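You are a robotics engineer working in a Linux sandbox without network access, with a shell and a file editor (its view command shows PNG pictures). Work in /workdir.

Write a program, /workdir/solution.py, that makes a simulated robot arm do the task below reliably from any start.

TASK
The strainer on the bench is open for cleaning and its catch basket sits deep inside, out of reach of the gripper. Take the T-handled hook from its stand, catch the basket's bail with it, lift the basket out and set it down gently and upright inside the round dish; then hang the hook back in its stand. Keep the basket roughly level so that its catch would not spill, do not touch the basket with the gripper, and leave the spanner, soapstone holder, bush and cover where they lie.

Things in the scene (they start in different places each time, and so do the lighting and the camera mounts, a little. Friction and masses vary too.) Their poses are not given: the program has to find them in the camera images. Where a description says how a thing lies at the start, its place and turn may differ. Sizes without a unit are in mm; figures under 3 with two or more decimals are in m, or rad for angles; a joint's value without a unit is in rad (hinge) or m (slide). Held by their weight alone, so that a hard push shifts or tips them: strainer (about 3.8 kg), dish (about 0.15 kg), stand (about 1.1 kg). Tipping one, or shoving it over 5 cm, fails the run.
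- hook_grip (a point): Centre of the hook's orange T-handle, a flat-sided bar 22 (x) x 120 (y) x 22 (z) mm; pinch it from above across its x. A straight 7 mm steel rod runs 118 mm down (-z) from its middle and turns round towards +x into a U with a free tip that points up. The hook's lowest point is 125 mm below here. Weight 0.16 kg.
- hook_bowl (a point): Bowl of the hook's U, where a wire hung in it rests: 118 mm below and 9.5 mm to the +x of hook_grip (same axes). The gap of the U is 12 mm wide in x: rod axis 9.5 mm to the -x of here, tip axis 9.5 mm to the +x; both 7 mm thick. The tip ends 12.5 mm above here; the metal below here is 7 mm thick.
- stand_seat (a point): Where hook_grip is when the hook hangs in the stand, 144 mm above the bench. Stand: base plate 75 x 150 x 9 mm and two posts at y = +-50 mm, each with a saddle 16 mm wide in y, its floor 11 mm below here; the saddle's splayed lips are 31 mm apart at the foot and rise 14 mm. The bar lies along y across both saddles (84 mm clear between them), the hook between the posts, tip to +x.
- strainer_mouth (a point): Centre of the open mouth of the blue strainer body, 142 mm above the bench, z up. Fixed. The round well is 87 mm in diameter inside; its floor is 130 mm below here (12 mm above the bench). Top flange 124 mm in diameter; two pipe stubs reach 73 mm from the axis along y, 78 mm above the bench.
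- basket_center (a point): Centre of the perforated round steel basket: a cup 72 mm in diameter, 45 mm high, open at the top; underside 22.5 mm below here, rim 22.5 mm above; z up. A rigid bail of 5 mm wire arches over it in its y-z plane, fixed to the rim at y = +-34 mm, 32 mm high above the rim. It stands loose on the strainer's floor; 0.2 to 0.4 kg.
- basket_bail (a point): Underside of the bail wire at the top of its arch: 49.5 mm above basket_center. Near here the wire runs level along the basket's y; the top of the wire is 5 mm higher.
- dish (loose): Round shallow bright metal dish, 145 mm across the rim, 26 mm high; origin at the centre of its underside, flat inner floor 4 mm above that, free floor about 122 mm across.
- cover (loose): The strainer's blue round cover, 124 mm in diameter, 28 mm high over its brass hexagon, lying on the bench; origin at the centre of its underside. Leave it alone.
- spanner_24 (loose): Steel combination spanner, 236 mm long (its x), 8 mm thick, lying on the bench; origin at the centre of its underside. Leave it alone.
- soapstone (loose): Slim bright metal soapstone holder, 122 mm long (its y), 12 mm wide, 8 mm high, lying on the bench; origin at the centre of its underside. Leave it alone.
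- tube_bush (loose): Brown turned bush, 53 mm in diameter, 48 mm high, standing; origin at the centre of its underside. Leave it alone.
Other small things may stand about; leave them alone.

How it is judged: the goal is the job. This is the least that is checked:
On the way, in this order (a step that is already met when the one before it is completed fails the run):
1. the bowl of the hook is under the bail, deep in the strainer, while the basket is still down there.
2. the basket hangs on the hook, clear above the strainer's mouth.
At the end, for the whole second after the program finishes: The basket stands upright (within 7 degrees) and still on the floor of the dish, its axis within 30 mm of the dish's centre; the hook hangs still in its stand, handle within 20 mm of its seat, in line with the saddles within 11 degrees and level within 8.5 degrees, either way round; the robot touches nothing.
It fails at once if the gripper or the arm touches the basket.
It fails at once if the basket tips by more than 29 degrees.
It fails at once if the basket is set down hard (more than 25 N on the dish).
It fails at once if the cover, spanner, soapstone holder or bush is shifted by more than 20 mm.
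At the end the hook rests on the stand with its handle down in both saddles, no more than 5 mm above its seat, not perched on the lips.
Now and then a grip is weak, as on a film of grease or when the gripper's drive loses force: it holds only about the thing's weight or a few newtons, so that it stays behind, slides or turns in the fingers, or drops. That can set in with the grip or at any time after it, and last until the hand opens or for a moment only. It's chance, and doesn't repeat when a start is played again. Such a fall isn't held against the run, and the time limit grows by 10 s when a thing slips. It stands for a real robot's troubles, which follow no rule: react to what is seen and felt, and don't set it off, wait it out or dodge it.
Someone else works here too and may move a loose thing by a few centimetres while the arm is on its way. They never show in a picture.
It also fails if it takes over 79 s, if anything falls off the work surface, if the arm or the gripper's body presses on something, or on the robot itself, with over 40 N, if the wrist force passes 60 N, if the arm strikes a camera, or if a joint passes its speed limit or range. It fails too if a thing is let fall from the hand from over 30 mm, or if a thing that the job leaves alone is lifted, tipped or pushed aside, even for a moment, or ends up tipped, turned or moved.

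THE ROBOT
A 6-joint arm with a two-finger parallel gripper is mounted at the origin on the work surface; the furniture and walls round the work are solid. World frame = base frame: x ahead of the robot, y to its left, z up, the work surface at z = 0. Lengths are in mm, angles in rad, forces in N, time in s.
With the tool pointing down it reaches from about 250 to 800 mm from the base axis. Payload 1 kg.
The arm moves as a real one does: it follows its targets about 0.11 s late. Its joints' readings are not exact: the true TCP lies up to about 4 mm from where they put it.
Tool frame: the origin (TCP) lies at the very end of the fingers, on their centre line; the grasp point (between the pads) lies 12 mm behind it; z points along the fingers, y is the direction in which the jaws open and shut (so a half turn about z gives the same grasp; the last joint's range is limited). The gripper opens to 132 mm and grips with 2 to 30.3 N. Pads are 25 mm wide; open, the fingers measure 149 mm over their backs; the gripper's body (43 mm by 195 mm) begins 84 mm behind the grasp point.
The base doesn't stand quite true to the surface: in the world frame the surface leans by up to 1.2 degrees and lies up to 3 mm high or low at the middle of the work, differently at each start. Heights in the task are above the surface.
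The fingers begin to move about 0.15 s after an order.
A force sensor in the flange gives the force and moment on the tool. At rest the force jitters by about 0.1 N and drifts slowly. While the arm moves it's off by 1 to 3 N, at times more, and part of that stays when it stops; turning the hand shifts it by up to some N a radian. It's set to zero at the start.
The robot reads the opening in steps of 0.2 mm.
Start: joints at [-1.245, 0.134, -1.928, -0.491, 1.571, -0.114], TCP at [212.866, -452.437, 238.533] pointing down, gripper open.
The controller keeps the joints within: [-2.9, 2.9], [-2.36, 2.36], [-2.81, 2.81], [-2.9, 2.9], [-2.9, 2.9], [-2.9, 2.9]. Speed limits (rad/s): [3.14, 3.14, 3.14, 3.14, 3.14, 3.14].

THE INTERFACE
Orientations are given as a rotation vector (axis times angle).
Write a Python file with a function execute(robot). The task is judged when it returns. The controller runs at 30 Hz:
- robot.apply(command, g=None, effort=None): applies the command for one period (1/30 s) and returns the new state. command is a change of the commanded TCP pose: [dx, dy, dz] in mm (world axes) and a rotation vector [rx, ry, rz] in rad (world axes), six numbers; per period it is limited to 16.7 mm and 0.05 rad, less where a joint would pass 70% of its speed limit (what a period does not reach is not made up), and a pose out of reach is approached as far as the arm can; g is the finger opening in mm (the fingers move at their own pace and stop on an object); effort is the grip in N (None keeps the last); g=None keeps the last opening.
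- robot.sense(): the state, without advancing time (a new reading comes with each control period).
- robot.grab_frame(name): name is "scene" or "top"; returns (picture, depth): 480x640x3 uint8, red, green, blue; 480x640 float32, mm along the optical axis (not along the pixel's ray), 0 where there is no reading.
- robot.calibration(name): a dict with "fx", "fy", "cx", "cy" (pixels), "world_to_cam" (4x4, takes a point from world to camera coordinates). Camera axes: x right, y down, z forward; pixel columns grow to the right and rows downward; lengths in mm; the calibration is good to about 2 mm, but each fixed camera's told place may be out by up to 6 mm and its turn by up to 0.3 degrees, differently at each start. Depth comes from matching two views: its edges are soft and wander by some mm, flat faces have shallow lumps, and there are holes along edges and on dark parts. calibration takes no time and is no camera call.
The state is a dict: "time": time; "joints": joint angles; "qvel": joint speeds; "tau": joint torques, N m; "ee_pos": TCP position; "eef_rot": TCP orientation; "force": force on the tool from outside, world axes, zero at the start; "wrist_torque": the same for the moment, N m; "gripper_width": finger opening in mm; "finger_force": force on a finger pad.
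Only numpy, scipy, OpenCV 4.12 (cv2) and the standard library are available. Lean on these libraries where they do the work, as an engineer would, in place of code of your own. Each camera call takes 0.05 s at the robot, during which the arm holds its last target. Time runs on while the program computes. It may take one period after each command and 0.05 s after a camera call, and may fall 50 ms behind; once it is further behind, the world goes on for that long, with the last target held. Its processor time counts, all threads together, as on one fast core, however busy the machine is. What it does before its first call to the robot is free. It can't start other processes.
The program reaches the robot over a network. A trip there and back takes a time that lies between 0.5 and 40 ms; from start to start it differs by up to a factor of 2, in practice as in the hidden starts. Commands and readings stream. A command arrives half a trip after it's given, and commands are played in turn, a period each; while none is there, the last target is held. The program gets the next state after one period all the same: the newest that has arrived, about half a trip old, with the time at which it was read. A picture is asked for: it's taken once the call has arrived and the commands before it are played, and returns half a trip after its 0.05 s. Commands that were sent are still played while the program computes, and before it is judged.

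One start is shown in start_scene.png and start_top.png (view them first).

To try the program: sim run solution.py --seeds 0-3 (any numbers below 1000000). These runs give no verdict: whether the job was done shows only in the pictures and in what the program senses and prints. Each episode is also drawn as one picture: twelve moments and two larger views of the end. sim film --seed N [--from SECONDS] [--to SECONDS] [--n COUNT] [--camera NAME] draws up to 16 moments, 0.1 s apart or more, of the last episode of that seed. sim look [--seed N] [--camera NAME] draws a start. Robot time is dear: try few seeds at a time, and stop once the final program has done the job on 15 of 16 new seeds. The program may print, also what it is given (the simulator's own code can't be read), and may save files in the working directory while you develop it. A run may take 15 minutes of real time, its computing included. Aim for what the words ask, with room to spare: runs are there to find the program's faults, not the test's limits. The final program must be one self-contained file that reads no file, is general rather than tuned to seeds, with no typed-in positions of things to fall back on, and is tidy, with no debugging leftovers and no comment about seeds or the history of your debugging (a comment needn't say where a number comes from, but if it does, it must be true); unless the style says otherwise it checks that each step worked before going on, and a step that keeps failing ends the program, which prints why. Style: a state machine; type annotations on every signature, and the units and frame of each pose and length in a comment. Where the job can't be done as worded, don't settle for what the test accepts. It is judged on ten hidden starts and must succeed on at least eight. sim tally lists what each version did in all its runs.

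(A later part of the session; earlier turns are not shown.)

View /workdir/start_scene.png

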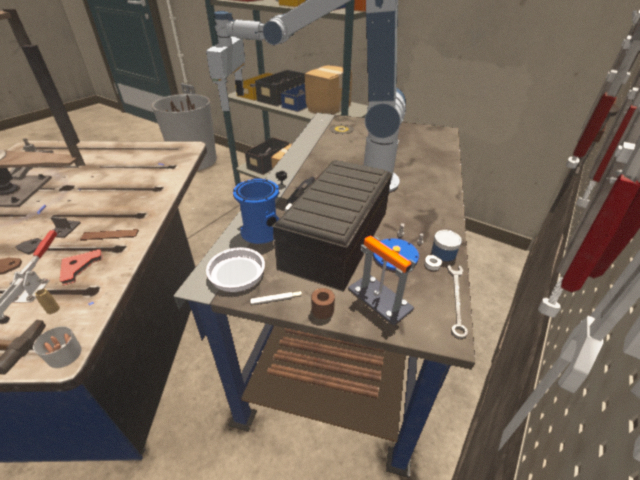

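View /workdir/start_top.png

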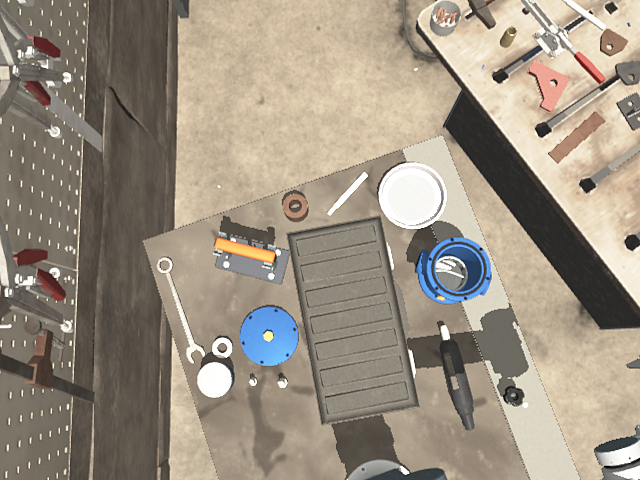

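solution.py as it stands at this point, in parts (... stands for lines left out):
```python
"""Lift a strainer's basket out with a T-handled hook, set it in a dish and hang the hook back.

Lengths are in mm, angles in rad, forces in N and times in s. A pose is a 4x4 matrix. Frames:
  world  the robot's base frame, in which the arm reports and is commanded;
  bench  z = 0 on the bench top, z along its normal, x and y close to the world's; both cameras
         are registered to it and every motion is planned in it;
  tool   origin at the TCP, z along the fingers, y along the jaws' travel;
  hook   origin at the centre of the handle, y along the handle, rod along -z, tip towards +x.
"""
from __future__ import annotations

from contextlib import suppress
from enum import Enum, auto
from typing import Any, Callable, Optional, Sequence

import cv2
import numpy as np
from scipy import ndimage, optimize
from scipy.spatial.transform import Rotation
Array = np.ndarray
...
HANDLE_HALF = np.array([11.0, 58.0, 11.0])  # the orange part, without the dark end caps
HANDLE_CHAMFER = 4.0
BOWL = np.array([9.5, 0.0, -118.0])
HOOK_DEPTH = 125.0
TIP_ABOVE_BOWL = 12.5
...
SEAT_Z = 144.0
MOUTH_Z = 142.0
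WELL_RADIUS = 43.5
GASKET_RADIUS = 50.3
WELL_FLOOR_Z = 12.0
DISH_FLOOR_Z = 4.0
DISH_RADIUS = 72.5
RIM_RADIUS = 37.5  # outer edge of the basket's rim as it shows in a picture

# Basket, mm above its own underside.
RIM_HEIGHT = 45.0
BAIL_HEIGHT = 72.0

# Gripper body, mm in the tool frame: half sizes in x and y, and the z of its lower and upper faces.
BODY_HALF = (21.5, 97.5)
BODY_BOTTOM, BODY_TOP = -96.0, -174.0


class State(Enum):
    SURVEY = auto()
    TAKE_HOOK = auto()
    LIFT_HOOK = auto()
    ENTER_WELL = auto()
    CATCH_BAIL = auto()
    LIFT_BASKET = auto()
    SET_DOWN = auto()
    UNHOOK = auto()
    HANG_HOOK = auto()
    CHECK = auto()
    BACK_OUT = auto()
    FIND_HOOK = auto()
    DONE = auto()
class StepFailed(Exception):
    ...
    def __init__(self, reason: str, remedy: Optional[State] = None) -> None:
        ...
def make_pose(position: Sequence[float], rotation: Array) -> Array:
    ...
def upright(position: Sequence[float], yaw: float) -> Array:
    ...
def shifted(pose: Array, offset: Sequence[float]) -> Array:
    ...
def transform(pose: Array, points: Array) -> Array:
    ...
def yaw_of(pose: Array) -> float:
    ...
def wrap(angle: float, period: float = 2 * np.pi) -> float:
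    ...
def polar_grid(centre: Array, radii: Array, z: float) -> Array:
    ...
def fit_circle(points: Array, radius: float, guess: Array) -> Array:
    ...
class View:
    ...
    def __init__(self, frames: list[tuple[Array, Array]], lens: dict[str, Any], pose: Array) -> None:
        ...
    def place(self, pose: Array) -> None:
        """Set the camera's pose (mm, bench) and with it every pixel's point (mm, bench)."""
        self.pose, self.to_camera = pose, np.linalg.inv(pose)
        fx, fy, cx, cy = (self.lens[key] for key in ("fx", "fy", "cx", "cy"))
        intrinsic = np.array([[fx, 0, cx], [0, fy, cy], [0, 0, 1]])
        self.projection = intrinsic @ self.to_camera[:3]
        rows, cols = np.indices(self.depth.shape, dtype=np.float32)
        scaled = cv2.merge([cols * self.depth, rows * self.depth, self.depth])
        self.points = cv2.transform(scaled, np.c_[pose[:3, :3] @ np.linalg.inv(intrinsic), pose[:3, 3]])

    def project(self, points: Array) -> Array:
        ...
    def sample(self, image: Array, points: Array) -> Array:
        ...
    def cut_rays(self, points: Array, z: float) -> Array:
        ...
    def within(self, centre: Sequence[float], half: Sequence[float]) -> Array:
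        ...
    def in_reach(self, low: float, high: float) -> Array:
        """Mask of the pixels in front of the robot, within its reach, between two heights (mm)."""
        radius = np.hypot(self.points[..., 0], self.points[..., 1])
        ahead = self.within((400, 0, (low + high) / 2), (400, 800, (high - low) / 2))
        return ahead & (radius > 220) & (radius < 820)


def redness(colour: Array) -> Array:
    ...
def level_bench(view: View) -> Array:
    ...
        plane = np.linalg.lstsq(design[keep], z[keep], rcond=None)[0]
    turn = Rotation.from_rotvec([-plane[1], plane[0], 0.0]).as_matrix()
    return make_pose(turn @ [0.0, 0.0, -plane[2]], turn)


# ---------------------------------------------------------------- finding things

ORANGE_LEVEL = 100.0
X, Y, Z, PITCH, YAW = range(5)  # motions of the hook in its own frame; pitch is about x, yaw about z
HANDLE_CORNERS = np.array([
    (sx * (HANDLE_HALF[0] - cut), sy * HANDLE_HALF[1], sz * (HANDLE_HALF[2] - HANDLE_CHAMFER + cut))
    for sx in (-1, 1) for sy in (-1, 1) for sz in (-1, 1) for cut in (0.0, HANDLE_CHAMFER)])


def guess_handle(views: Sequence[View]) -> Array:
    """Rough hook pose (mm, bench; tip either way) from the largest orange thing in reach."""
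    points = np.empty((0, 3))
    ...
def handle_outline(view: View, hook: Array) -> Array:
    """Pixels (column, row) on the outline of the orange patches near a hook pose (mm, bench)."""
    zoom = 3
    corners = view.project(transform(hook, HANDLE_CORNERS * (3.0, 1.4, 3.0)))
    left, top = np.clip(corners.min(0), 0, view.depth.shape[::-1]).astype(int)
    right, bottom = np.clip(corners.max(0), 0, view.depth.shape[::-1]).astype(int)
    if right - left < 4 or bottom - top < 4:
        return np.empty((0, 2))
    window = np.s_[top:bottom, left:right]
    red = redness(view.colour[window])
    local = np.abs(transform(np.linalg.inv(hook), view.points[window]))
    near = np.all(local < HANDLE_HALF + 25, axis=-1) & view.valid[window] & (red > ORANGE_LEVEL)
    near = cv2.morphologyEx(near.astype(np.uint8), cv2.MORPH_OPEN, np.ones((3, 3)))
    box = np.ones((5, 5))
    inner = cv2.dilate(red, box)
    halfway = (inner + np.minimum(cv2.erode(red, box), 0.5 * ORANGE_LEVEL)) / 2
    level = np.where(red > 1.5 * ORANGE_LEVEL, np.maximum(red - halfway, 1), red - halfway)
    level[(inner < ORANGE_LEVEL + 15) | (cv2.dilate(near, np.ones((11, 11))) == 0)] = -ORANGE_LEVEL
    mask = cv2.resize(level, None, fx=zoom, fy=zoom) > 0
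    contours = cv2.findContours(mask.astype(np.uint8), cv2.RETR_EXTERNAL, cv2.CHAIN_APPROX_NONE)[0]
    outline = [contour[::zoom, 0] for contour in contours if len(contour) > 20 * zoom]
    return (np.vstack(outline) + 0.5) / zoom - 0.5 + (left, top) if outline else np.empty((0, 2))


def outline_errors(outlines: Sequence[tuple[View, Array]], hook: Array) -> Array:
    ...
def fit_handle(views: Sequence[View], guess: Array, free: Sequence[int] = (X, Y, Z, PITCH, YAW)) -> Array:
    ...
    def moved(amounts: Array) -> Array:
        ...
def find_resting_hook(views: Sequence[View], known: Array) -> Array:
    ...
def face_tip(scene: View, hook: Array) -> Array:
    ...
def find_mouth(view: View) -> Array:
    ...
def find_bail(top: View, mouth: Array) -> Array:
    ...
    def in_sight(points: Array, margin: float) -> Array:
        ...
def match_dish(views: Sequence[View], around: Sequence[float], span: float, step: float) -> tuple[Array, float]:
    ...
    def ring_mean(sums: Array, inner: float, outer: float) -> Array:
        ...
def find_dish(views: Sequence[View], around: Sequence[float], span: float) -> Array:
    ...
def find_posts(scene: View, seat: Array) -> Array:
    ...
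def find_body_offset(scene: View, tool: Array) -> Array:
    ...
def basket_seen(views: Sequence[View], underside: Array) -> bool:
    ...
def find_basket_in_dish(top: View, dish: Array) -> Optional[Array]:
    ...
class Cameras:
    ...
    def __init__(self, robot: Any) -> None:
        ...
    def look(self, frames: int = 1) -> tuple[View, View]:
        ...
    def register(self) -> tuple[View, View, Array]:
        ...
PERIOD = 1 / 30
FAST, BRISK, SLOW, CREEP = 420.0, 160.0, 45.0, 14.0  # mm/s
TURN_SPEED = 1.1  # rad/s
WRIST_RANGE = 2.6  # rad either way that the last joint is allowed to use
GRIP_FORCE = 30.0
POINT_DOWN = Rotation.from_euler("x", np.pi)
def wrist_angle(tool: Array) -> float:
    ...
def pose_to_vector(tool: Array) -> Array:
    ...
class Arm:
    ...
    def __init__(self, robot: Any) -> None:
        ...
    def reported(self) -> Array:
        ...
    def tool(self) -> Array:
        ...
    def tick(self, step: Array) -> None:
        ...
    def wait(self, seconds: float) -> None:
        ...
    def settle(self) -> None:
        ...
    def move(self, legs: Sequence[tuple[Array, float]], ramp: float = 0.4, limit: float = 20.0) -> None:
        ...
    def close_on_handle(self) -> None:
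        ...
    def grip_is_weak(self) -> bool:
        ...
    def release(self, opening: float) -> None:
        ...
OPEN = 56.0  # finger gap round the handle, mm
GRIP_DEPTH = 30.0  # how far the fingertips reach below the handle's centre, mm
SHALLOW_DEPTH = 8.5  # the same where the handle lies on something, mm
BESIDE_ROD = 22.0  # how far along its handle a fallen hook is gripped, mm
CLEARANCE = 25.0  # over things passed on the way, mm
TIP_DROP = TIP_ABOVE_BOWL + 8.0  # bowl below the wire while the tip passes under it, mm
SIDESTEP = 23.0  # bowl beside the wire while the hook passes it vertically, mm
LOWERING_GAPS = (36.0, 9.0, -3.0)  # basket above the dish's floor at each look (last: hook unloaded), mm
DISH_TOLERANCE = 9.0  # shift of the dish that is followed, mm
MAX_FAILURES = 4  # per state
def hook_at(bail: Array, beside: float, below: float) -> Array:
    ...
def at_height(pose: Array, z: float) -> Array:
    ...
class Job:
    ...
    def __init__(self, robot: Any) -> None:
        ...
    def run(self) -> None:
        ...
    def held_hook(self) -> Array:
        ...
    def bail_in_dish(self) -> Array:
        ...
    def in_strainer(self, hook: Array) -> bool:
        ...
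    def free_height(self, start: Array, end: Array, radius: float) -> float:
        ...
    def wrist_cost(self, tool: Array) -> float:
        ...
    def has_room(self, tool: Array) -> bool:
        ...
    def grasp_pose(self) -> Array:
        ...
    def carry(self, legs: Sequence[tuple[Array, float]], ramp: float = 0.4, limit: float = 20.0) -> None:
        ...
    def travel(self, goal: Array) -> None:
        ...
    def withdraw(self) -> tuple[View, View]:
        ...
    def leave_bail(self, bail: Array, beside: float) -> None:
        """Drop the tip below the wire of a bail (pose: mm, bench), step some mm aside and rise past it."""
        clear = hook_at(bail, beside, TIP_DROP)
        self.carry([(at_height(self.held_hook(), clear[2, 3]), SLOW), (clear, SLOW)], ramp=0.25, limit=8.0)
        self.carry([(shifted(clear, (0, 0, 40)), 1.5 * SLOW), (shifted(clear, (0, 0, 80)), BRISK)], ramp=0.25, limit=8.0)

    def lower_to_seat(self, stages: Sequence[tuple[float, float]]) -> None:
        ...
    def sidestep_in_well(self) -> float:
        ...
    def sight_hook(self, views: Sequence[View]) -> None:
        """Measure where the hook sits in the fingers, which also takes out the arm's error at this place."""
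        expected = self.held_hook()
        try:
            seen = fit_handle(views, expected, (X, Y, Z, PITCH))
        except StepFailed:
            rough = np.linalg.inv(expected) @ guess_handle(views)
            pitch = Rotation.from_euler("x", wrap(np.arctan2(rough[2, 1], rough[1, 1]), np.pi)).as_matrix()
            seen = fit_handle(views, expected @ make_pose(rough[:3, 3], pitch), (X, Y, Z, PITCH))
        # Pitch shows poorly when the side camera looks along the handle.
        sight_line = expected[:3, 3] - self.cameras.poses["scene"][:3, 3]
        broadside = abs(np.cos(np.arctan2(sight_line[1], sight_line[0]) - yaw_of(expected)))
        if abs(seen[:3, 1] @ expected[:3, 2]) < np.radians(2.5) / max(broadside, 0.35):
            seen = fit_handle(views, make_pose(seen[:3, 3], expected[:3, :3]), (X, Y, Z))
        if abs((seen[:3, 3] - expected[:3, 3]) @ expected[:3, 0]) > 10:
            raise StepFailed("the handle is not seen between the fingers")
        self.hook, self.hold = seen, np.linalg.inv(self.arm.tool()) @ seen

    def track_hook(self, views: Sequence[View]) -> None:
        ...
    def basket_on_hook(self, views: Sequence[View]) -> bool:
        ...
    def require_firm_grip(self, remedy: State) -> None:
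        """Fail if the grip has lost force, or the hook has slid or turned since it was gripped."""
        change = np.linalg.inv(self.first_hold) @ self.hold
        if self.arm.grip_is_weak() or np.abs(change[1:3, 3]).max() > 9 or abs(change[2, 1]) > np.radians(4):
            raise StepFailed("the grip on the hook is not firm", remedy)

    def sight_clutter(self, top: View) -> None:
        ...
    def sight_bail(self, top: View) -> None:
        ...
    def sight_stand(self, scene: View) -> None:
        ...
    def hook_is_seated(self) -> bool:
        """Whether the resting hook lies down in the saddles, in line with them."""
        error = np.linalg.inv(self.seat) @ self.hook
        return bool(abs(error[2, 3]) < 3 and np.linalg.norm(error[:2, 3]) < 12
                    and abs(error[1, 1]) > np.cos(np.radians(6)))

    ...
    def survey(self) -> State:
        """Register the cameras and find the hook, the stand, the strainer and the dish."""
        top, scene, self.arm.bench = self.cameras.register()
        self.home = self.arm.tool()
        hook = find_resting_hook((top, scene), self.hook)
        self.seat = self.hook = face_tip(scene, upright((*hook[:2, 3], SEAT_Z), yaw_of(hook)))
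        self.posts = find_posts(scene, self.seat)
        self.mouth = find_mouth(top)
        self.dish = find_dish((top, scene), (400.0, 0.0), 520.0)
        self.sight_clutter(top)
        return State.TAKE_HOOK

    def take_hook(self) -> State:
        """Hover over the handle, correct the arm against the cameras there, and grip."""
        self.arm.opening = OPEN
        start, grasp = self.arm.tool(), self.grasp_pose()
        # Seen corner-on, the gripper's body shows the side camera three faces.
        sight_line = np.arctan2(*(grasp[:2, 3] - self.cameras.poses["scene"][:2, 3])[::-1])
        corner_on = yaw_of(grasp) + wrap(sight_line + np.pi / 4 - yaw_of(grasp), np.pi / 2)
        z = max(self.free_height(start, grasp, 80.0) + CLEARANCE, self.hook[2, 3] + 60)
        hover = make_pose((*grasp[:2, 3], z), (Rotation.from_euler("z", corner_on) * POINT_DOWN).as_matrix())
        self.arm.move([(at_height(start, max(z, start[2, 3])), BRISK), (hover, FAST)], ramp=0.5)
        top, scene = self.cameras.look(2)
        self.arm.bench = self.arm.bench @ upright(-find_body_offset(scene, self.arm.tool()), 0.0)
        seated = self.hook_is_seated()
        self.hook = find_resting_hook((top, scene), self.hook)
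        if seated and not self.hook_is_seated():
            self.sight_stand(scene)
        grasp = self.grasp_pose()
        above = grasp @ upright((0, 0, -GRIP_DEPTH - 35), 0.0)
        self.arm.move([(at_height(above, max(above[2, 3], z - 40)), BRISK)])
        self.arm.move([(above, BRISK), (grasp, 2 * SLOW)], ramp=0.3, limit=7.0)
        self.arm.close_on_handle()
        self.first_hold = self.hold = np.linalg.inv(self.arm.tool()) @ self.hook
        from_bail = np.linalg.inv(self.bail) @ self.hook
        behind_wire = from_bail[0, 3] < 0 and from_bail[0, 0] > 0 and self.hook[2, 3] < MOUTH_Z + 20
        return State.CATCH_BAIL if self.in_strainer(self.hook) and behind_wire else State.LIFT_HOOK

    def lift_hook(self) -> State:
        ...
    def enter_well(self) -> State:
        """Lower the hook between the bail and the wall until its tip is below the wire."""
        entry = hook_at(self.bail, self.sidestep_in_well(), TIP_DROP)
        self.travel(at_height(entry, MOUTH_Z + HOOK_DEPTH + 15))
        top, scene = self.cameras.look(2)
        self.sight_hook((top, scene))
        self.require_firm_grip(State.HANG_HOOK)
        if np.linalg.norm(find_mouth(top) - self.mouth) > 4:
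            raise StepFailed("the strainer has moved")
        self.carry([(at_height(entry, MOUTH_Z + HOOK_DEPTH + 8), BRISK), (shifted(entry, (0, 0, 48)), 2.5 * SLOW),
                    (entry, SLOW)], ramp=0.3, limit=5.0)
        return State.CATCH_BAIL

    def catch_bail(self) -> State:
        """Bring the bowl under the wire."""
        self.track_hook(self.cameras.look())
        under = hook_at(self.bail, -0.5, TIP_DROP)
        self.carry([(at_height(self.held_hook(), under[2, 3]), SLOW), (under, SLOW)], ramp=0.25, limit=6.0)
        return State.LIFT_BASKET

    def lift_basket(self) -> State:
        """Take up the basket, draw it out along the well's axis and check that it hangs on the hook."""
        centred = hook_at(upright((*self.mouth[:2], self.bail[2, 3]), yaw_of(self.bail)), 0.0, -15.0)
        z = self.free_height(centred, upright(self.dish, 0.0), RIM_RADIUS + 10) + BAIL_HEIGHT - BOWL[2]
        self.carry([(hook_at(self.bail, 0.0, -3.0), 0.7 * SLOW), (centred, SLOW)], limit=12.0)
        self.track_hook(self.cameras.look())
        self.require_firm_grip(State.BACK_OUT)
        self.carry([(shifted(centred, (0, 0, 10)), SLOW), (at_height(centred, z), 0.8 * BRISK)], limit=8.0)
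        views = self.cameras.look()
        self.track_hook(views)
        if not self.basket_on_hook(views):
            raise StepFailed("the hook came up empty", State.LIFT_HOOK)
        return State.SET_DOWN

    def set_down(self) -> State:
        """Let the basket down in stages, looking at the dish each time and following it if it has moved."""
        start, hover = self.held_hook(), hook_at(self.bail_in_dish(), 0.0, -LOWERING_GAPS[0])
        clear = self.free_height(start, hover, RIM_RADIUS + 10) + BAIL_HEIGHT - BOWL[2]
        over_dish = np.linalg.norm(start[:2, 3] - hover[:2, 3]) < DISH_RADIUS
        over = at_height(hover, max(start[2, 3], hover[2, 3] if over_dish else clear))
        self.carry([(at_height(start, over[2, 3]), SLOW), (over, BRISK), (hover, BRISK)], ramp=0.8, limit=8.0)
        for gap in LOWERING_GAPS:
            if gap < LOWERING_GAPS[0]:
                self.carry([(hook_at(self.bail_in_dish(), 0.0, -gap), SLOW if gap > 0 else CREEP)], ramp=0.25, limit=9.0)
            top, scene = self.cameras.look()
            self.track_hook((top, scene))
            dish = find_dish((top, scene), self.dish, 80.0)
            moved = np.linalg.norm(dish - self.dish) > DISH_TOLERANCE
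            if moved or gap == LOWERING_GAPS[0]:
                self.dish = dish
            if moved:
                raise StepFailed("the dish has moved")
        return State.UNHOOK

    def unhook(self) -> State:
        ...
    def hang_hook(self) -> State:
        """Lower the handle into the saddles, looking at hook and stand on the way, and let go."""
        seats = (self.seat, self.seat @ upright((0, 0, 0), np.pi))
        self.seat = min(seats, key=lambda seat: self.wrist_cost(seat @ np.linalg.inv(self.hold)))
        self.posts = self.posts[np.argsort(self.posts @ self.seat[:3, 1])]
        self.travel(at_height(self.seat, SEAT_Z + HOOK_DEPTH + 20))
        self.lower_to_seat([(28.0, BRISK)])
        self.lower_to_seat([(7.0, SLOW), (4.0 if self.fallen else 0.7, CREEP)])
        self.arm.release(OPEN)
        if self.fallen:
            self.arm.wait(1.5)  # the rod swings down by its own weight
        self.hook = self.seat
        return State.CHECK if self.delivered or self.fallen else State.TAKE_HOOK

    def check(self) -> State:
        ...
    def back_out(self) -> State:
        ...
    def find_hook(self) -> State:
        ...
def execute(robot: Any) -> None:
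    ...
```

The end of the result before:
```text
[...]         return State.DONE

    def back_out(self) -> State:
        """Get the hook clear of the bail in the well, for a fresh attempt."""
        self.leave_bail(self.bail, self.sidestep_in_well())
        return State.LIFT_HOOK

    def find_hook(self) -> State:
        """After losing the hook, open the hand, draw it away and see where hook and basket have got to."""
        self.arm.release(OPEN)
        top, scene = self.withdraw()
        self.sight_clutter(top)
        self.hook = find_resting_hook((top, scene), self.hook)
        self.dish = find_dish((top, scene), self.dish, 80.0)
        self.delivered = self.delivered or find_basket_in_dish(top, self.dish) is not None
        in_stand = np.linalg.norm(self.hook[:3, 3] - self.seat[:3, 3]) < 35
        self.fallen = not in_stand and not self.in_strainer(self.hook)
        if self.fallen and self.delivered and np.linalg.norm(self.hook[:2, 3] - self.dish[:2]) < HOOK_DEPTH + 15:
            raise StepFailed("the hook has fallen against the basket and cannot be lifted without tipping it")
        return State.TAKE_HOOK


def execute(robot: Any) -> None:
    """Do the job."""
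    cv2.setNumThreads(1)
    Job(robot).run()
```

```bash
cd /workdir; wc -l solution.py; sed -n 326,660p solution.py
```

```text
999 solution.py
        if len(gasket) < 20:
            raise StepFailed("the strainer's flange is hidden")
        centre = fit_circle(gasket, GASKET_RADIUS, centre)
    return np.r_[centre, MOUTH_Z]


def find_bail(top: View, mouth: Array) -> Array:
    """Pose (mm, bench) of the underside of the bail's crown in the well; y runs along the wire."""
    def in_sight(points: Array, margin: float) -> Array:
        """Which points (mm, bench) are seen through the mouth, a margin (mm) clear of its edge."""
        return np.linalg.norm(top.cut_rays(points, MOUTH_Z) - mouth, axis=-1) < WELL_RADIUS - margin

    rim_z = WELL_FLOOR_Z + RIM_HEIGHT
    steel = np.clip(top.colour[..., 0] / (top.colour[..., 2] + 1), 0.5, 0.95)
    grid = polar_grid(mouth, np.arange(24.0, 48.0, 0.25), rim_z)
    profile = top.sample(steel, grid)
    drop = np.where(in_sight(grid[:, 16:], 1.0), profile[:, :-16] - profile[:, 16:], 0)
    rim = grid[np.arange(len(grid)), 8 + drop.argmax(1)][drop.max(1) > 0.2]
    rim = rim[in_sight(rim, 5.0)]
    if len(rim) < 15:
        raise StepFailed("no basket is seen in the strainer")
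    centre = fit_circle(rim, RIM_RADIUS, mouth)

    # The wire shows in the depth as a ridge, or as a row of holes, above the basket's floor.
    relief = np.clip(top.points[..., 2], 0, 90) * (1 - top.holes) + 75 * top.holes
    yaws = np.radians(np.arange(-90.0, 90.0, 2.0))[:, None]
    along = np.linspace(-28, 28, 29)
    height = rim_z + 30 * np.sqrt(1 - (along / 34) ** 2)
    wire = np.stack(np.broadcast_arrays(centre[0] - along * np.sin(yaws), centre[1] + along * np.cos(yaws), height), -1)
    across = np.stack([np.cos(yaws), np.sin(yaws), 0 * yaws], -1)
    seen = in_sight(wire, 6.0)
    cuts = np.array([np.sum(top.sample(relief, wire + across * mm) * seen, 1) for mm in range(-12, 13)])
    ridge = (cuts[8:-8] - (cuts[:-16] + cuts[16:]) / 2) / np.maximum(seen.sum(1), 1)
    score = ndimage.gaussian_filter1d(ridge.max(0), 2, mode="wrap")
    if score.max() < 12:
        raise StepFailed("the basket's bail is not seen")
    return upright((*centre, WELL_FLOOR_Z + BAIL_HEIGHT), yaws[score.argmax(), 0])


def match_dish(views: Sequence[View], around: Sequence[float], span: float, step: float) -> tuple[Array, float]:
    """Best place (xy; mm, bench) for a bright raised ring within a span (mm) of a point, and its score."""
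    margin = DISH_RADIUS + 16
    cells = 2 * int((span + margin) / step) + 1
    half = cells * step / 2
    masks = [view.within((*around[:2], 12), (half - 0.1, half - 0.1, 22)) for view in views]
    points = np.vstack([view.points[mask] for view, mask in zip(views, masks)])
    shine = np.concatenate([view.colour[mask][:, 2] for view, mask in zip(views, masks)]) / 255
    cell = ((points[:, :2] - around[:2] + half) / step).astype(int) @ (cells, 1)
    count, height, brightness = (np.bincount(cell, weights, cells ** 2).reshape(cells, cells).astype(np.float32)
                                 for weights in (None, points[:, 2], shine))
    known = np.minimum(count, 1)
    reach = int(margin / step)
    radius = step * np.hypot(*np.mgrid[-reach:reach + 1, -reach:reach + 1])

    def ring_mean(sums: Array, inner: float, outer: float) -> Array:
        """Mean between two radii (mm) round every cell, shrunk where little of the ring is seen."""
        ring = ((radius >= inner) & (radius < outer)).astype(np.float32)
        seen = np.maximum(cv2.filter2D(known, -1, ring), 0.4 * ring.sum())
        return cv2.filter2D(sums / np.maximum(count, 1), -1, ring) / seen

    rim = DISH_RADIUS - 3
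    beside = (ring_mean(height, rim - 18, rim - 10) + ring_mean(height, rim + 10, rim + 16)) / 2
    score = (ring_mean(height, rim - 3, rim + 3) - beside) * ring_mean(brightness, 40, rim)
    offsets = step * (np.indices(score.shape) - cells // 2)
    score[np.hypot(*offsets) > span] = 0
    row, column = np.unravel_index(score.argmax(), score.shape)
    return around[:2] + offsets[:, row, column], float(score[row, column])


def find_dish(views: Sequence[View], around: Sequence[float], span: float) -> Array:
    """Centre of the dish's floor (mm, bench), sought within a span (mm) of a point (mm, bench)."""
    rough, _ = match_dish(views, around, span, 4.0)
    centre, score = match_dish(views, rough, 8.0, 2.0)
    if score < 3:
        raise StepFailed("the dish is not in view")
    return np.r_[centre, DISH_FLOOR_Z]


def find_posts(scene: View, seat: Array) -> Array:
    """Middles (2, 3; mm, bench) of what the side camera sees of the posts near a seat pose (mm, bench)."""
    points = scene.points[scene.within((*seat[:2, 3], 95), (110, 110, 25))].astype(float)
    local = transform(np.linalg.inv(seat), points)
    posts = []
    for side in (-1, 1):
        mine = (np.abs(local[:, 0]) < 50) & (np.abs(local[:, 1] - side * 52) < 36)
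        if mine.sum() < 25:
            raise StepFailed("the stand's posts are not in view")
        posts.append(np.median(points[mine], 0))
    return np.array(posts)


def find_body_offset(scene: View, tool: Array) -> Array:
    """How far (mm, bench) the gripper's body is seen from where a tool pose (mm, bench) puts it."""
    points = scene.points[scene.within(tool[:3, 3] + (0, 0, 140), (130, 130, 70))].astype(float)
    points = transform(np.linalg.inv(tool), points)
    facing = np.sign(transform(np.linalg.inv(tool), scene.pose[:3, 3]))
    faces = (facing[0] * BODY_HALF[0], facing[1] * BODY_HALF[1], BODY_TOP)
    offset = np.zeros(3)
    for band in (22.0, 10.0, 5.0):
        x, y, z = (points - offset).T
        wall = (z > BODY_TOP + 12) & (z < BODY_TOP + 55)
        patches = (wall & (np.abs(y) < 75), wall & (np.abs(x) < 13), (np.abs(x) < 13) & (np.abs(np.abs(y) - 62) < 24))
        for axis, patch in enumerate(patches):
            gaps = (x, y, z)[axis][patch] - faces[axis]
            gaps = gaps[np.abs(gaps) < band]
            if len(gaps) < 15:
                raise StepFailed("the gripper is not seen where the arm reports it")
            offset[axis] += np.median(gaps)
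    return tool[:3, :3] @ offset


def basket_seen(views: Sequence[View], underside: Array) -> bool:
    """Whether the basket's cup is seen standing or hanging with its underside at a point (mm, bench)."""
    middle = underside + (0, 0, RIM_HEIGHT - 12)
    return sum(int(view.within(middle, (42, 42, 17)).sum()) for view in views) > 230


def find_basket_in_dish(top: View, dish: Array) -> Optional[Array]:
    """Centre (xy; mm, bench) of a basket's rim standing level in the dish (mm, bench); None if there is none."""
    points = top.points[top.within(dish + (0, 0, RIM_HEIGHT - 6), (62, 62, 12))].astype(float)
    if len(points) < 80:
        return None
    centre = fit_circle(points, RIM_RADIUS - 3, points.mean(0))
    spokes = points[:, :2] - centre
    ring = spokes[np.abs(np.linalg.norm(spokes, axis=1) - RIM_RADIUS + 3) < 5]
    sectors = np.histogram(np.arctan2(ring[:, 1], ring[:, 0]), 12, (-np.pi, np.pi))[0]
    return centre if np.count_nonzero(sectors) >= 9 else None


class Cameras:
    """The two fixed cameras, registered to each other in the bench frame."""

    def __init__(self, robot: Any) -> None:
        self.robot = robot
        self.lenses = {name: robot.calibration(name) for name in ("top", "scene")}
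        self.poses = {name: np.linalg.inv(lens["world_to_cam"]) for name, lens in self.lenses.items()}  # mm, bench

    def look(self, frames: int = 1) -> tuple[View, View]:
        """Fresh top and scene views, each the mean of some frames."""
        shots = {name: [self.robot.grab_frame(name) for _ in range(frames)] for name in self.lenses}
        top, scene = (View(shots[name], self.lenses[name], self.poses[name]) for name in self.lenses)
        return top, scene

    def register(self) -> tuple[View, View, Array]:
        """Tie both cameras to the bench; returns their views and the bench's pose (mm, world)."""
        top, scene = self.look(3)
        marks = []
        for view in (top, scene):
            view.place(level_bench(view) @ view.pose)
            guess = guess_handle([view])
            handle = fit_handle([view], upright((*guess[:2, 3], SEAT_Z), yaw_of(guess)), (X, Y, YAW))
            marks.append(np.array([handle[:3, 3], find_mouth(view)]))
        headings = [np.arctan2(*(mark[0] - mark[1])[1::-1]) for mark in marks]
        align = upright((0, 0, 0), wrap(headings[0] - headings[1]))
        align = shifted(align, marks[0].mean(0) - transform(align, marks[1].mean(0)))
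        if np.abs(transform(align, marks[1]) - marks[0]).max() > 6:
            raise StepFailed("the two cameras disagree about the hook and the strainer")
        scene.place(align @ scene.pose)
        self.poses = {"top": top.pose, "scene": scene.pose}
        told = [np.linalg.inv(view.pose @ view.lens["world_to_cam"]) for view in (top, scene)]
        turn = Rotation.from_matrix([pose[:3, :3] for pose in told]).mean().as_matrix()
        return top, scene, make_pose((told[0][:3, 3] + told[1][:3, 3]) / 2, turn)


# ---------------------------------------------------------------- arm

PERIOD = 1 / 30
FAST, BRISK, SLOW, CREEP = 420.0, 160.0, 45.0, 14.0  # mm/s
TURN_SPEED = 1.1  # rad/s
WRIST_RANGE = 2.6  # rad either way that the last joint is allowed to use
GRIP_FORCE = 30.0
POINT_DOWN = Rotation.from_euler("x", np.pi)


def wrist_angle(tool: Array) -> float:
    """Roughly the last joint's angle (rad) for a tool pose (mm, bench) that points down."""
    return wrap(np.arctan2(tool[1, 3], tool[0, 3]) - yaw_of(tool) - 0.11)


def pose_to_vector(tool: Array) -> Array:
    """Position (mm), tilt about x and y (rad) and yaw (rad, unwrapped to suit the wrist); bench."""
    lean = np.cross([0.0, 0.0, -1.0], tool[:3, 2])
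    tilt = lean / np.sinc(np.arccos(np.clip(-tool[2, 2], -1, 1)) / np.pi)
    yaw = yaw_of(Rotation.from_rotvec(-tilt).as_matrix() @ tool[:3, :3])
    neutral = np.arctan2(tool[1, 3], tool[0, 3]) - 0.11
    return np.r_[tool[:3, 3], tilt[:2], neutral + wrap(yaw - neutral)]


class Arm:
    """Streams smooth tool motions, given in the bench frame, and watches force and grip."""

    def __init__(self, robot: Any) -> None:
        self.robot = robot
        self.state = robot.sense()
        self.bench = np.eye(4)  # pose of the bench frame; mm, world
        self.target = self.reported()  # commanded tool pose; mm, world
        self.opening: Optional[float] = None  # commanded gap between the fingers, mm
        self.holding = False
        self.force = np.array(self.state["force"])  # lightly smoothed; N, world

    def reported(self) -> Array:
        """Tool pose as read from the joints (mm, world)."""
        return make_pose(self.state["ee_pos"], Rotation.from_rotvec(self.state["eef_rot"]).as_matrix())

    def tool(self) -> Array:
        """Tool pose as read from the joints (mm, bench)."""
        return np.linalg.inv(self.bench) @ self.reported()

    def tick(self, step: Array) -> None:
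        """Command one period's step (mm and rad, world) and check that a held hook is still there."""
        self.state = self.robot.apply(step, g=self.opening, effort=GRIP_FORCE)
        self.force += 0.5 * (self.state["force"] - self.force)
        self.target = make_pose(self.target[:3, 3] + step[:3], cv2.Rodrigues(step[3:])[0] @ self.target[:3, :3])
        if self.holding and self.state["gripper_width"] < 2 * HANDLE_HALF[0] - 5:
            self.holding = False
            raise StepFailed("the hook slipped out of the fingers", State.FIND_HOOK)

    def wait(self, seconds: float) -> None:
        """Hold the target."""
        for _ in range(round(seconds / PERIOD)):
            self.tick(np.zeros(6))

    def settle(self) -> None:
        """Wait for the arm to come to rest, and forget any travel that the controller dropped."""
        self.wait(0.13)
        for _ in range(20):
            self.tick(np.zeros(6))
            if np.abs(self.state["qvel"]).max() < 0.01:
                break
        if np.linalg.norm(self.state["ee_pos"] - self.target[:3, 3]) > 3:
            self.target = self.reported()

    def move(self, legs: Sequence[tuple[Array, float]], ramp: float = 0.4, limit: float = 20.0) -> None:
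        """Run through (tool pose: mm, bench; speed: mm/s) legs, blended over a ramp time (s).

        Fails, after taking the pressure off, if the force changes by more than limit (N).
        """
        path = [pose_to_vector(np.linalg.inv(self.bench) @ self.target)]
        for pose, speed in legs:
            goal = pose_to_vector(pose)
            change = goal - path[-1]
            seconds = max(np.linalg.norm(change[:3]) / speed, np.linalg.norm(change[3:]) / TURN_SPEED, PERIOD)
            path.extend(np.linspace(path[-1], goal, int(np.ceil(seconds / PERIOD)) + 1)[1:])
        window = np.hanning(round(ramp / PERIOD) + 2)[1:-1]
        padded = np.pad(path, ((len(window) - 1,) * 2, (0, 0)), mode="edge")
        smooth = np.array([np.convolve(column, window / window.sum(), "valid") for column in padded.T]).T
        turns = (Rotation.from_matrix(self.bench[:3, :3]) * Rotation.from_rotvec(smooth[:, 3:6] * (1, 1, 0))
                 * Rotation.from_rotvec(smooth[:, 3:6] * (0, 0, 1)) * POINT_DOWN)
        steps = np.c_[np.diff(transform(self.bench, smooth[:, :3]), axis=0), (turns[1:] * turns[:-1].inv()).as_rotvec()]
        before = self.force.copy()
        for done, step in enumerate(steps, 1):
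            self.tick(step)
            felt = np.linalg.norm(self.force - before)
            if felt > limit:
                recent = steps[max(done - 8, 0):done, :3].sum(0)
                for _ in range(8):
                    self.tick(np.r_[-recent * max(1.0, 3.0 / (np.linalg.norm(recent) + 1e-6)) / 8, 0, 0, 0])
                self.settle()
                raise StepFailed(f"the motion met {felt:.1f} N")
        self.settle()

    def close_on_handle(self) -> None:
        """Shut the fingers gently and check that the handle is between them."""
        width = 2 * HANDLE_HALF[0]
        for self.opening in np.arange(width + 10, width - 4, -1.2):
            self.tick(np.zeros(6))
        self.opening = 0.0
        self.wait(0.4)
        if not width - 3 < self.state["gripper_width"] < width * np.sqrt(2):  # up to corner to corner
            raise StepFailed(f"the fingers shut to {self.state['gripper_width']:.0f} mm, not on the handle")
        if self.grip_is_weak():
            raise StepFailed(f"the fingers press with only {self.state['finger_force']:.1f} N")
        self.holding = True

    def grip_is_weak(self) -> bool:
        """Whether the pads press with much less than the force asked for."""
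        return self.state["finger_force"] < GRIP_FORCE / 2

    def release(self, opening: float) -> None:
        """Open the fingers to a gap (mm) and check that they got there."""
        self.holding, self.opening = False, opening
        for _ in range(45):
            self.tick(np.zeros(6))
            if self.state["gripper_width"] > opening - 4:
                return
        raise StepFailed("the fingers do not open")


# ---------------------------------------------------------------- the job

OPEN = 56.0  # finger gap round the handle, mm
GRIP_DEPTH = 30.0  # how far the fingertips reach below the handle's centre, mm
SHALLOW_DEPTH = 8.5  # the same where the handle lies on something, mm
BESIDE_ROD = 22.0  # how far along its handle a fallen hook is gripped, mm
CLEARANCE = 25.0  # over things passed on the way, mm
TIP_DROP = TIP_ABOVE_BOWL + 8.0  # bowl below the wire while the tip passes under it, mm
SIDESTEP = 23.0  # bowl beside the wire while the hook passes it vertically, mm
LOWERING_GAPS = (36.0, 9.0, -3.0)  # basket above the dish's floor at each look (last: hook unloaded), mm
DISH_TOLERANCE = 9.0  # shift of the dish that is followed, mm
MAX_FAILURES = 4  # per state


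def hook_at(bail: Array, beside: float, below: float) -> Array:
    """Hook pose (mm, bench) with its bowl some mm to the -x of, and some mm below, a bail pose (mm, bench)."""
    return bail @ upright(np.array([-beside, 0.0, -below]) - BOWL, 0.0)


def at_height(pose: Array, z: float) -> Array:
    """The pose (mm, bench) moved vertically to height z (mm)."""
    return shifted(pose, (0, 0, z - pose[2, 3]))


class Job:
    """The state machine: each state's method does one step, checks it and returns the next state."""

    def __init__(self, robot: Any) -> None:
        self.arm, self.cameras = Arm(robot), Cameras(robot)
        self.home = np.eye(4)  # the tool at the start, out of both cameras' way; mm, bench
        self.hook = np.eye(4)  # the hook where it was last seen; mm, bench
        self.seat = np.eye(4)  # the hook hanging in its stand; mm, bench
        self.posts = np.zeros((2, 3))  # the stand's posts as seen together with that seat; mm, bench
        self.bail = np.eye(4)  # underside of the bail's crown, x the way the hook's tip points; mm, bench
        self.mouth = np.zeros(3)  # centre of the strainer's mouth; mm, bench
        self.dish = np.zeros(3)  # centre of the dish's floor; mm, bench
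        self.clutter = np.zeros((0, 3))  # points on the taller things on the bench; mm, bench
        self.hold = np.eye(4)  # the held hook as last seen; mm, tool
        self.first_hold = np.eye(4)  # the held hook as it was gripped; mm, tool
        self.fallen = False  # the hook lies on its side, or is held that way
        self.delivered = False  # the basket stands in the dish

    def run(self) -> None:
        """Step through the states until the job is done or one of them keeps failing."""
        steps: dict[State, tuple[Callable[[], State], State]] = {  # what to do, and where to go if it fails
            State.SURVEY: (self.survey, State.SURVEY),
            State.TAKE_HOOK: (self.take_hook, State.FIND_HOOK),
```

```bash
cd /workdir; python3 - <<'E'
s=open('solution.py').read()
def rep(a,b):
    global s
    assert s.count(a)==1,(s.count(a),a); s=s.replace(a,b)
rep('''rod along -z, tip towards +x.
"""''','''rod along -z, tip towards +x.
A pose, point or height whose comment names no frame is in the bench frame.
"""''')
rep("# Gripper body,","REACH = 800.0  # of the arm from its base axis, mm\n\n# Gripper body,")
rep("self.within((400, 0, (low + high) / 2), (400, 800, (high - low) / 2))","self.within((REACH / 2, 0, (low + high) / 2), (REACH / 2, REACH, (high - low) / 2))")
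rep("(radius < 820)","(radius < REACH + 20)")
rep("find_dish((top, scene), (400.0, 0.0), 520.0)","find_dish((top, scene), (REACH / 2, 0.0), 0.65 * REACH)  # all of the bench ahead")
rep('''        for self.opening in np.arange(width + 10, width - 4, -1.2):
''','''        for opening in np.arange(width + 10, width - 4, -1.2):  # mm
            self.opening = float(opening)
''')
rep('''        self.pose, self.to_camera = pose, np.linalg.inv(pose)
''','''        self.pose = pose
''')
rep("intrinsic @ self.to_camera[:3]","intrinsic @ np.linalg.inv(pose)[:3]")
rep("ORANGE_LEVEL = 100.0\n","ORANGE_LEVEL = 100.0  # redness above which a pixel counts as orange\n")
rep("HANDLE_CORNERS = np.array([\n","HANDLE_CORNERS = np.array([  # mm, hook\n")
rep("GRIP_FORCE = 30.0\n","GRIP_FORCE = 30.0  # N\nWRIST_OFFSET = 0.11  # last joint's angle, negated, when the tool's x points away from the base, rad\n")
s=s.replace("yaw_of(tool) - 0.11)","yaw_of(tool) - WRIST_OFFSET)").replace("tool[0, 3]) - 0.11\n","tool[0, 3]) - WRIST_OFFSET\n")
rep("PERIOD = 1 / 30\n","PERIOD = 1 / 30  # s\n")
rep('''        self.carry([(shifted(clear, (0, 0, 40)), 1.5 * SLOW), (shifted(clear, (0, 0, 80)), BRISK)], ramp=0.25, limit=8.0)''','''        legs = [(shifted(clear, (0, 0, 40)), 1.5 * SLOW), (shifted(clear, (0, 0, 80)), BRISK)]
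        self.carry(legs, ramp=0.25, limit=8.0)''')
rep('''                self.carry([(hook_at(self.bail_in_dish(), 0.0, -gap), SLOW if gap > 0 else CREEP)], ramp=0.25, limit=9.0)''','''                lower = hook_at(self.bail_in_dish(), 0.0, -gap)  # mm, bench
                self.carry([(lower, SLOW if gap > 0 else CREEP)], ramp=0.25, limit=9.0)''')
for a,c in (("        expected = self.held_hook()\n","mm, bench"),("        start, grasp = self.arm.tool(), self.grasp_pose()\n","tool poses; mm, bench"),
 ("        above = grasp @ upright((0, 0, -GRIP_DEPTH - 35), 0.0)\n","mm, bench"),("        from_bail = np.linalg.inv(self.bail) @ self.hook\n","the hook; mm, in the bail's frame"),
 ("        entry = hook_at(self.bail, self.sidestep_in_well(), TIP_DROP)\n","mm, bench"),("        under = hook_at(self.bail, -0.5, TIP_DROP)\n","mm, bench"),
 ("        clear = hook_at(bail, beside, TIP_DROP)\n","mm, bench"),("        start, hover = self.held_hook(), hook_at(self.bail_in_dish(), 0.0, -LOWERING_GAPS[0])\n","mm, bench"),
 ("        seats = (self.seat, self.seat @ upright((0, 0, 0), np.pi))\n","either way round; mm, bench"),("        change = np.linalg.inv(self.first_hold) @ self.hold\n","mm, hook"),
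 ("        error = np.linalg.inv(self.seat) @ self.hook\n","mm, hook"),("        marks = []\n","handle and mouth as each camera sees them; mm, bench"),
 ("        centred = hook_at(upright((*self.mouth[:2], self.bail[2, 3]), yaw_of(self.bail)), 0.0, -15.0)\n","mm, bench"),
 ("        told = [np.linalg.inv(view.pose @ view.lens[\"world_to_cam\"]) for view in (top, scene)]\n","mm, world")):
    rep(a,a[:-1]+"  # "+c+"\n")
rep('''    box = np.ones((5, 5))
''','''    # The edge lies halfway between the orange inside and what is beside it, in sun or in shade.
    box = np.ones((5, 5))
''')
open('solution.py','w').write(s)
import ast
for n in ast.walk(ast.parse(s)):
    if isinstance(n,ast.FunctionDef):
        assert n.returns is not None and all(a.annotation or a.arg=='self' for a in n.args.args),n.name
E
awk 'length>120{print NR}' solution.py; sim run solution.py --seeds 100-103
```

```text
seed 100: ran (35.78 s, 0.17 s of it while the program computed)
  peaks (forces smoothed over 0.04 s; joint_speed as a share of its limit): {'wrist_N': 5.62, 'joint_speed': 0.55}
  printed:
    34.3 s: the basket is in the dish and the hook in its stand.
seed 101: ran (36.99 s, 0.22 s of it while the program computed)
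  peaks (forces smoothed over 0.04 s; joint_speed as a share of its limit): {'wrist_N': 5.59, 'joint_speed': 0.53}
  printed:
    35.4 s: the basket is in the dish and the hook in its stand.
seed 102: ran (47.38 s, 0.32 s of it while the program computed)
  peaks (forces smoothed over 0.04 s; joint_speed as a share of its limit): {'wrist_N': 5.13, 'joint_speed': 0.38}; upsets: ['dish was moved 26 mm at 21.0 s']
  printed:
    6.6 s, TAKE_HOOK: the fingers press with only 12.2 N.
    30.0 s, SET_DOWN: the dish has moved.
    45.8 s: the basket is in the dish and the hook in its stand.
seed 103: ran (37.89 s, 0.25 s of it while the program computed)
  peaks (forces smoothed over 0.04 s; joint_speed as a share of its limit): {'wrist_N': 5.2, 'joint_speed': 0.53}; upsets: ['dish was moved 18 mm at 11.1 s']
  printed:
    20.1 s, SET_DOWN: the dish has moved.
    36.3 s: the basket is in the dish and the hook in its stand.
seed 100 drawn, picture: /workdir/pics/film_34_100.png
seed 101 drawn, picture: /workdir/pics/film_34_101.png
seed 102 drawn, picture: /workdir/pics/film_34_102.png
seed 103 drawn, picture: /workdir/pics/film_34_103.png
4 run
```

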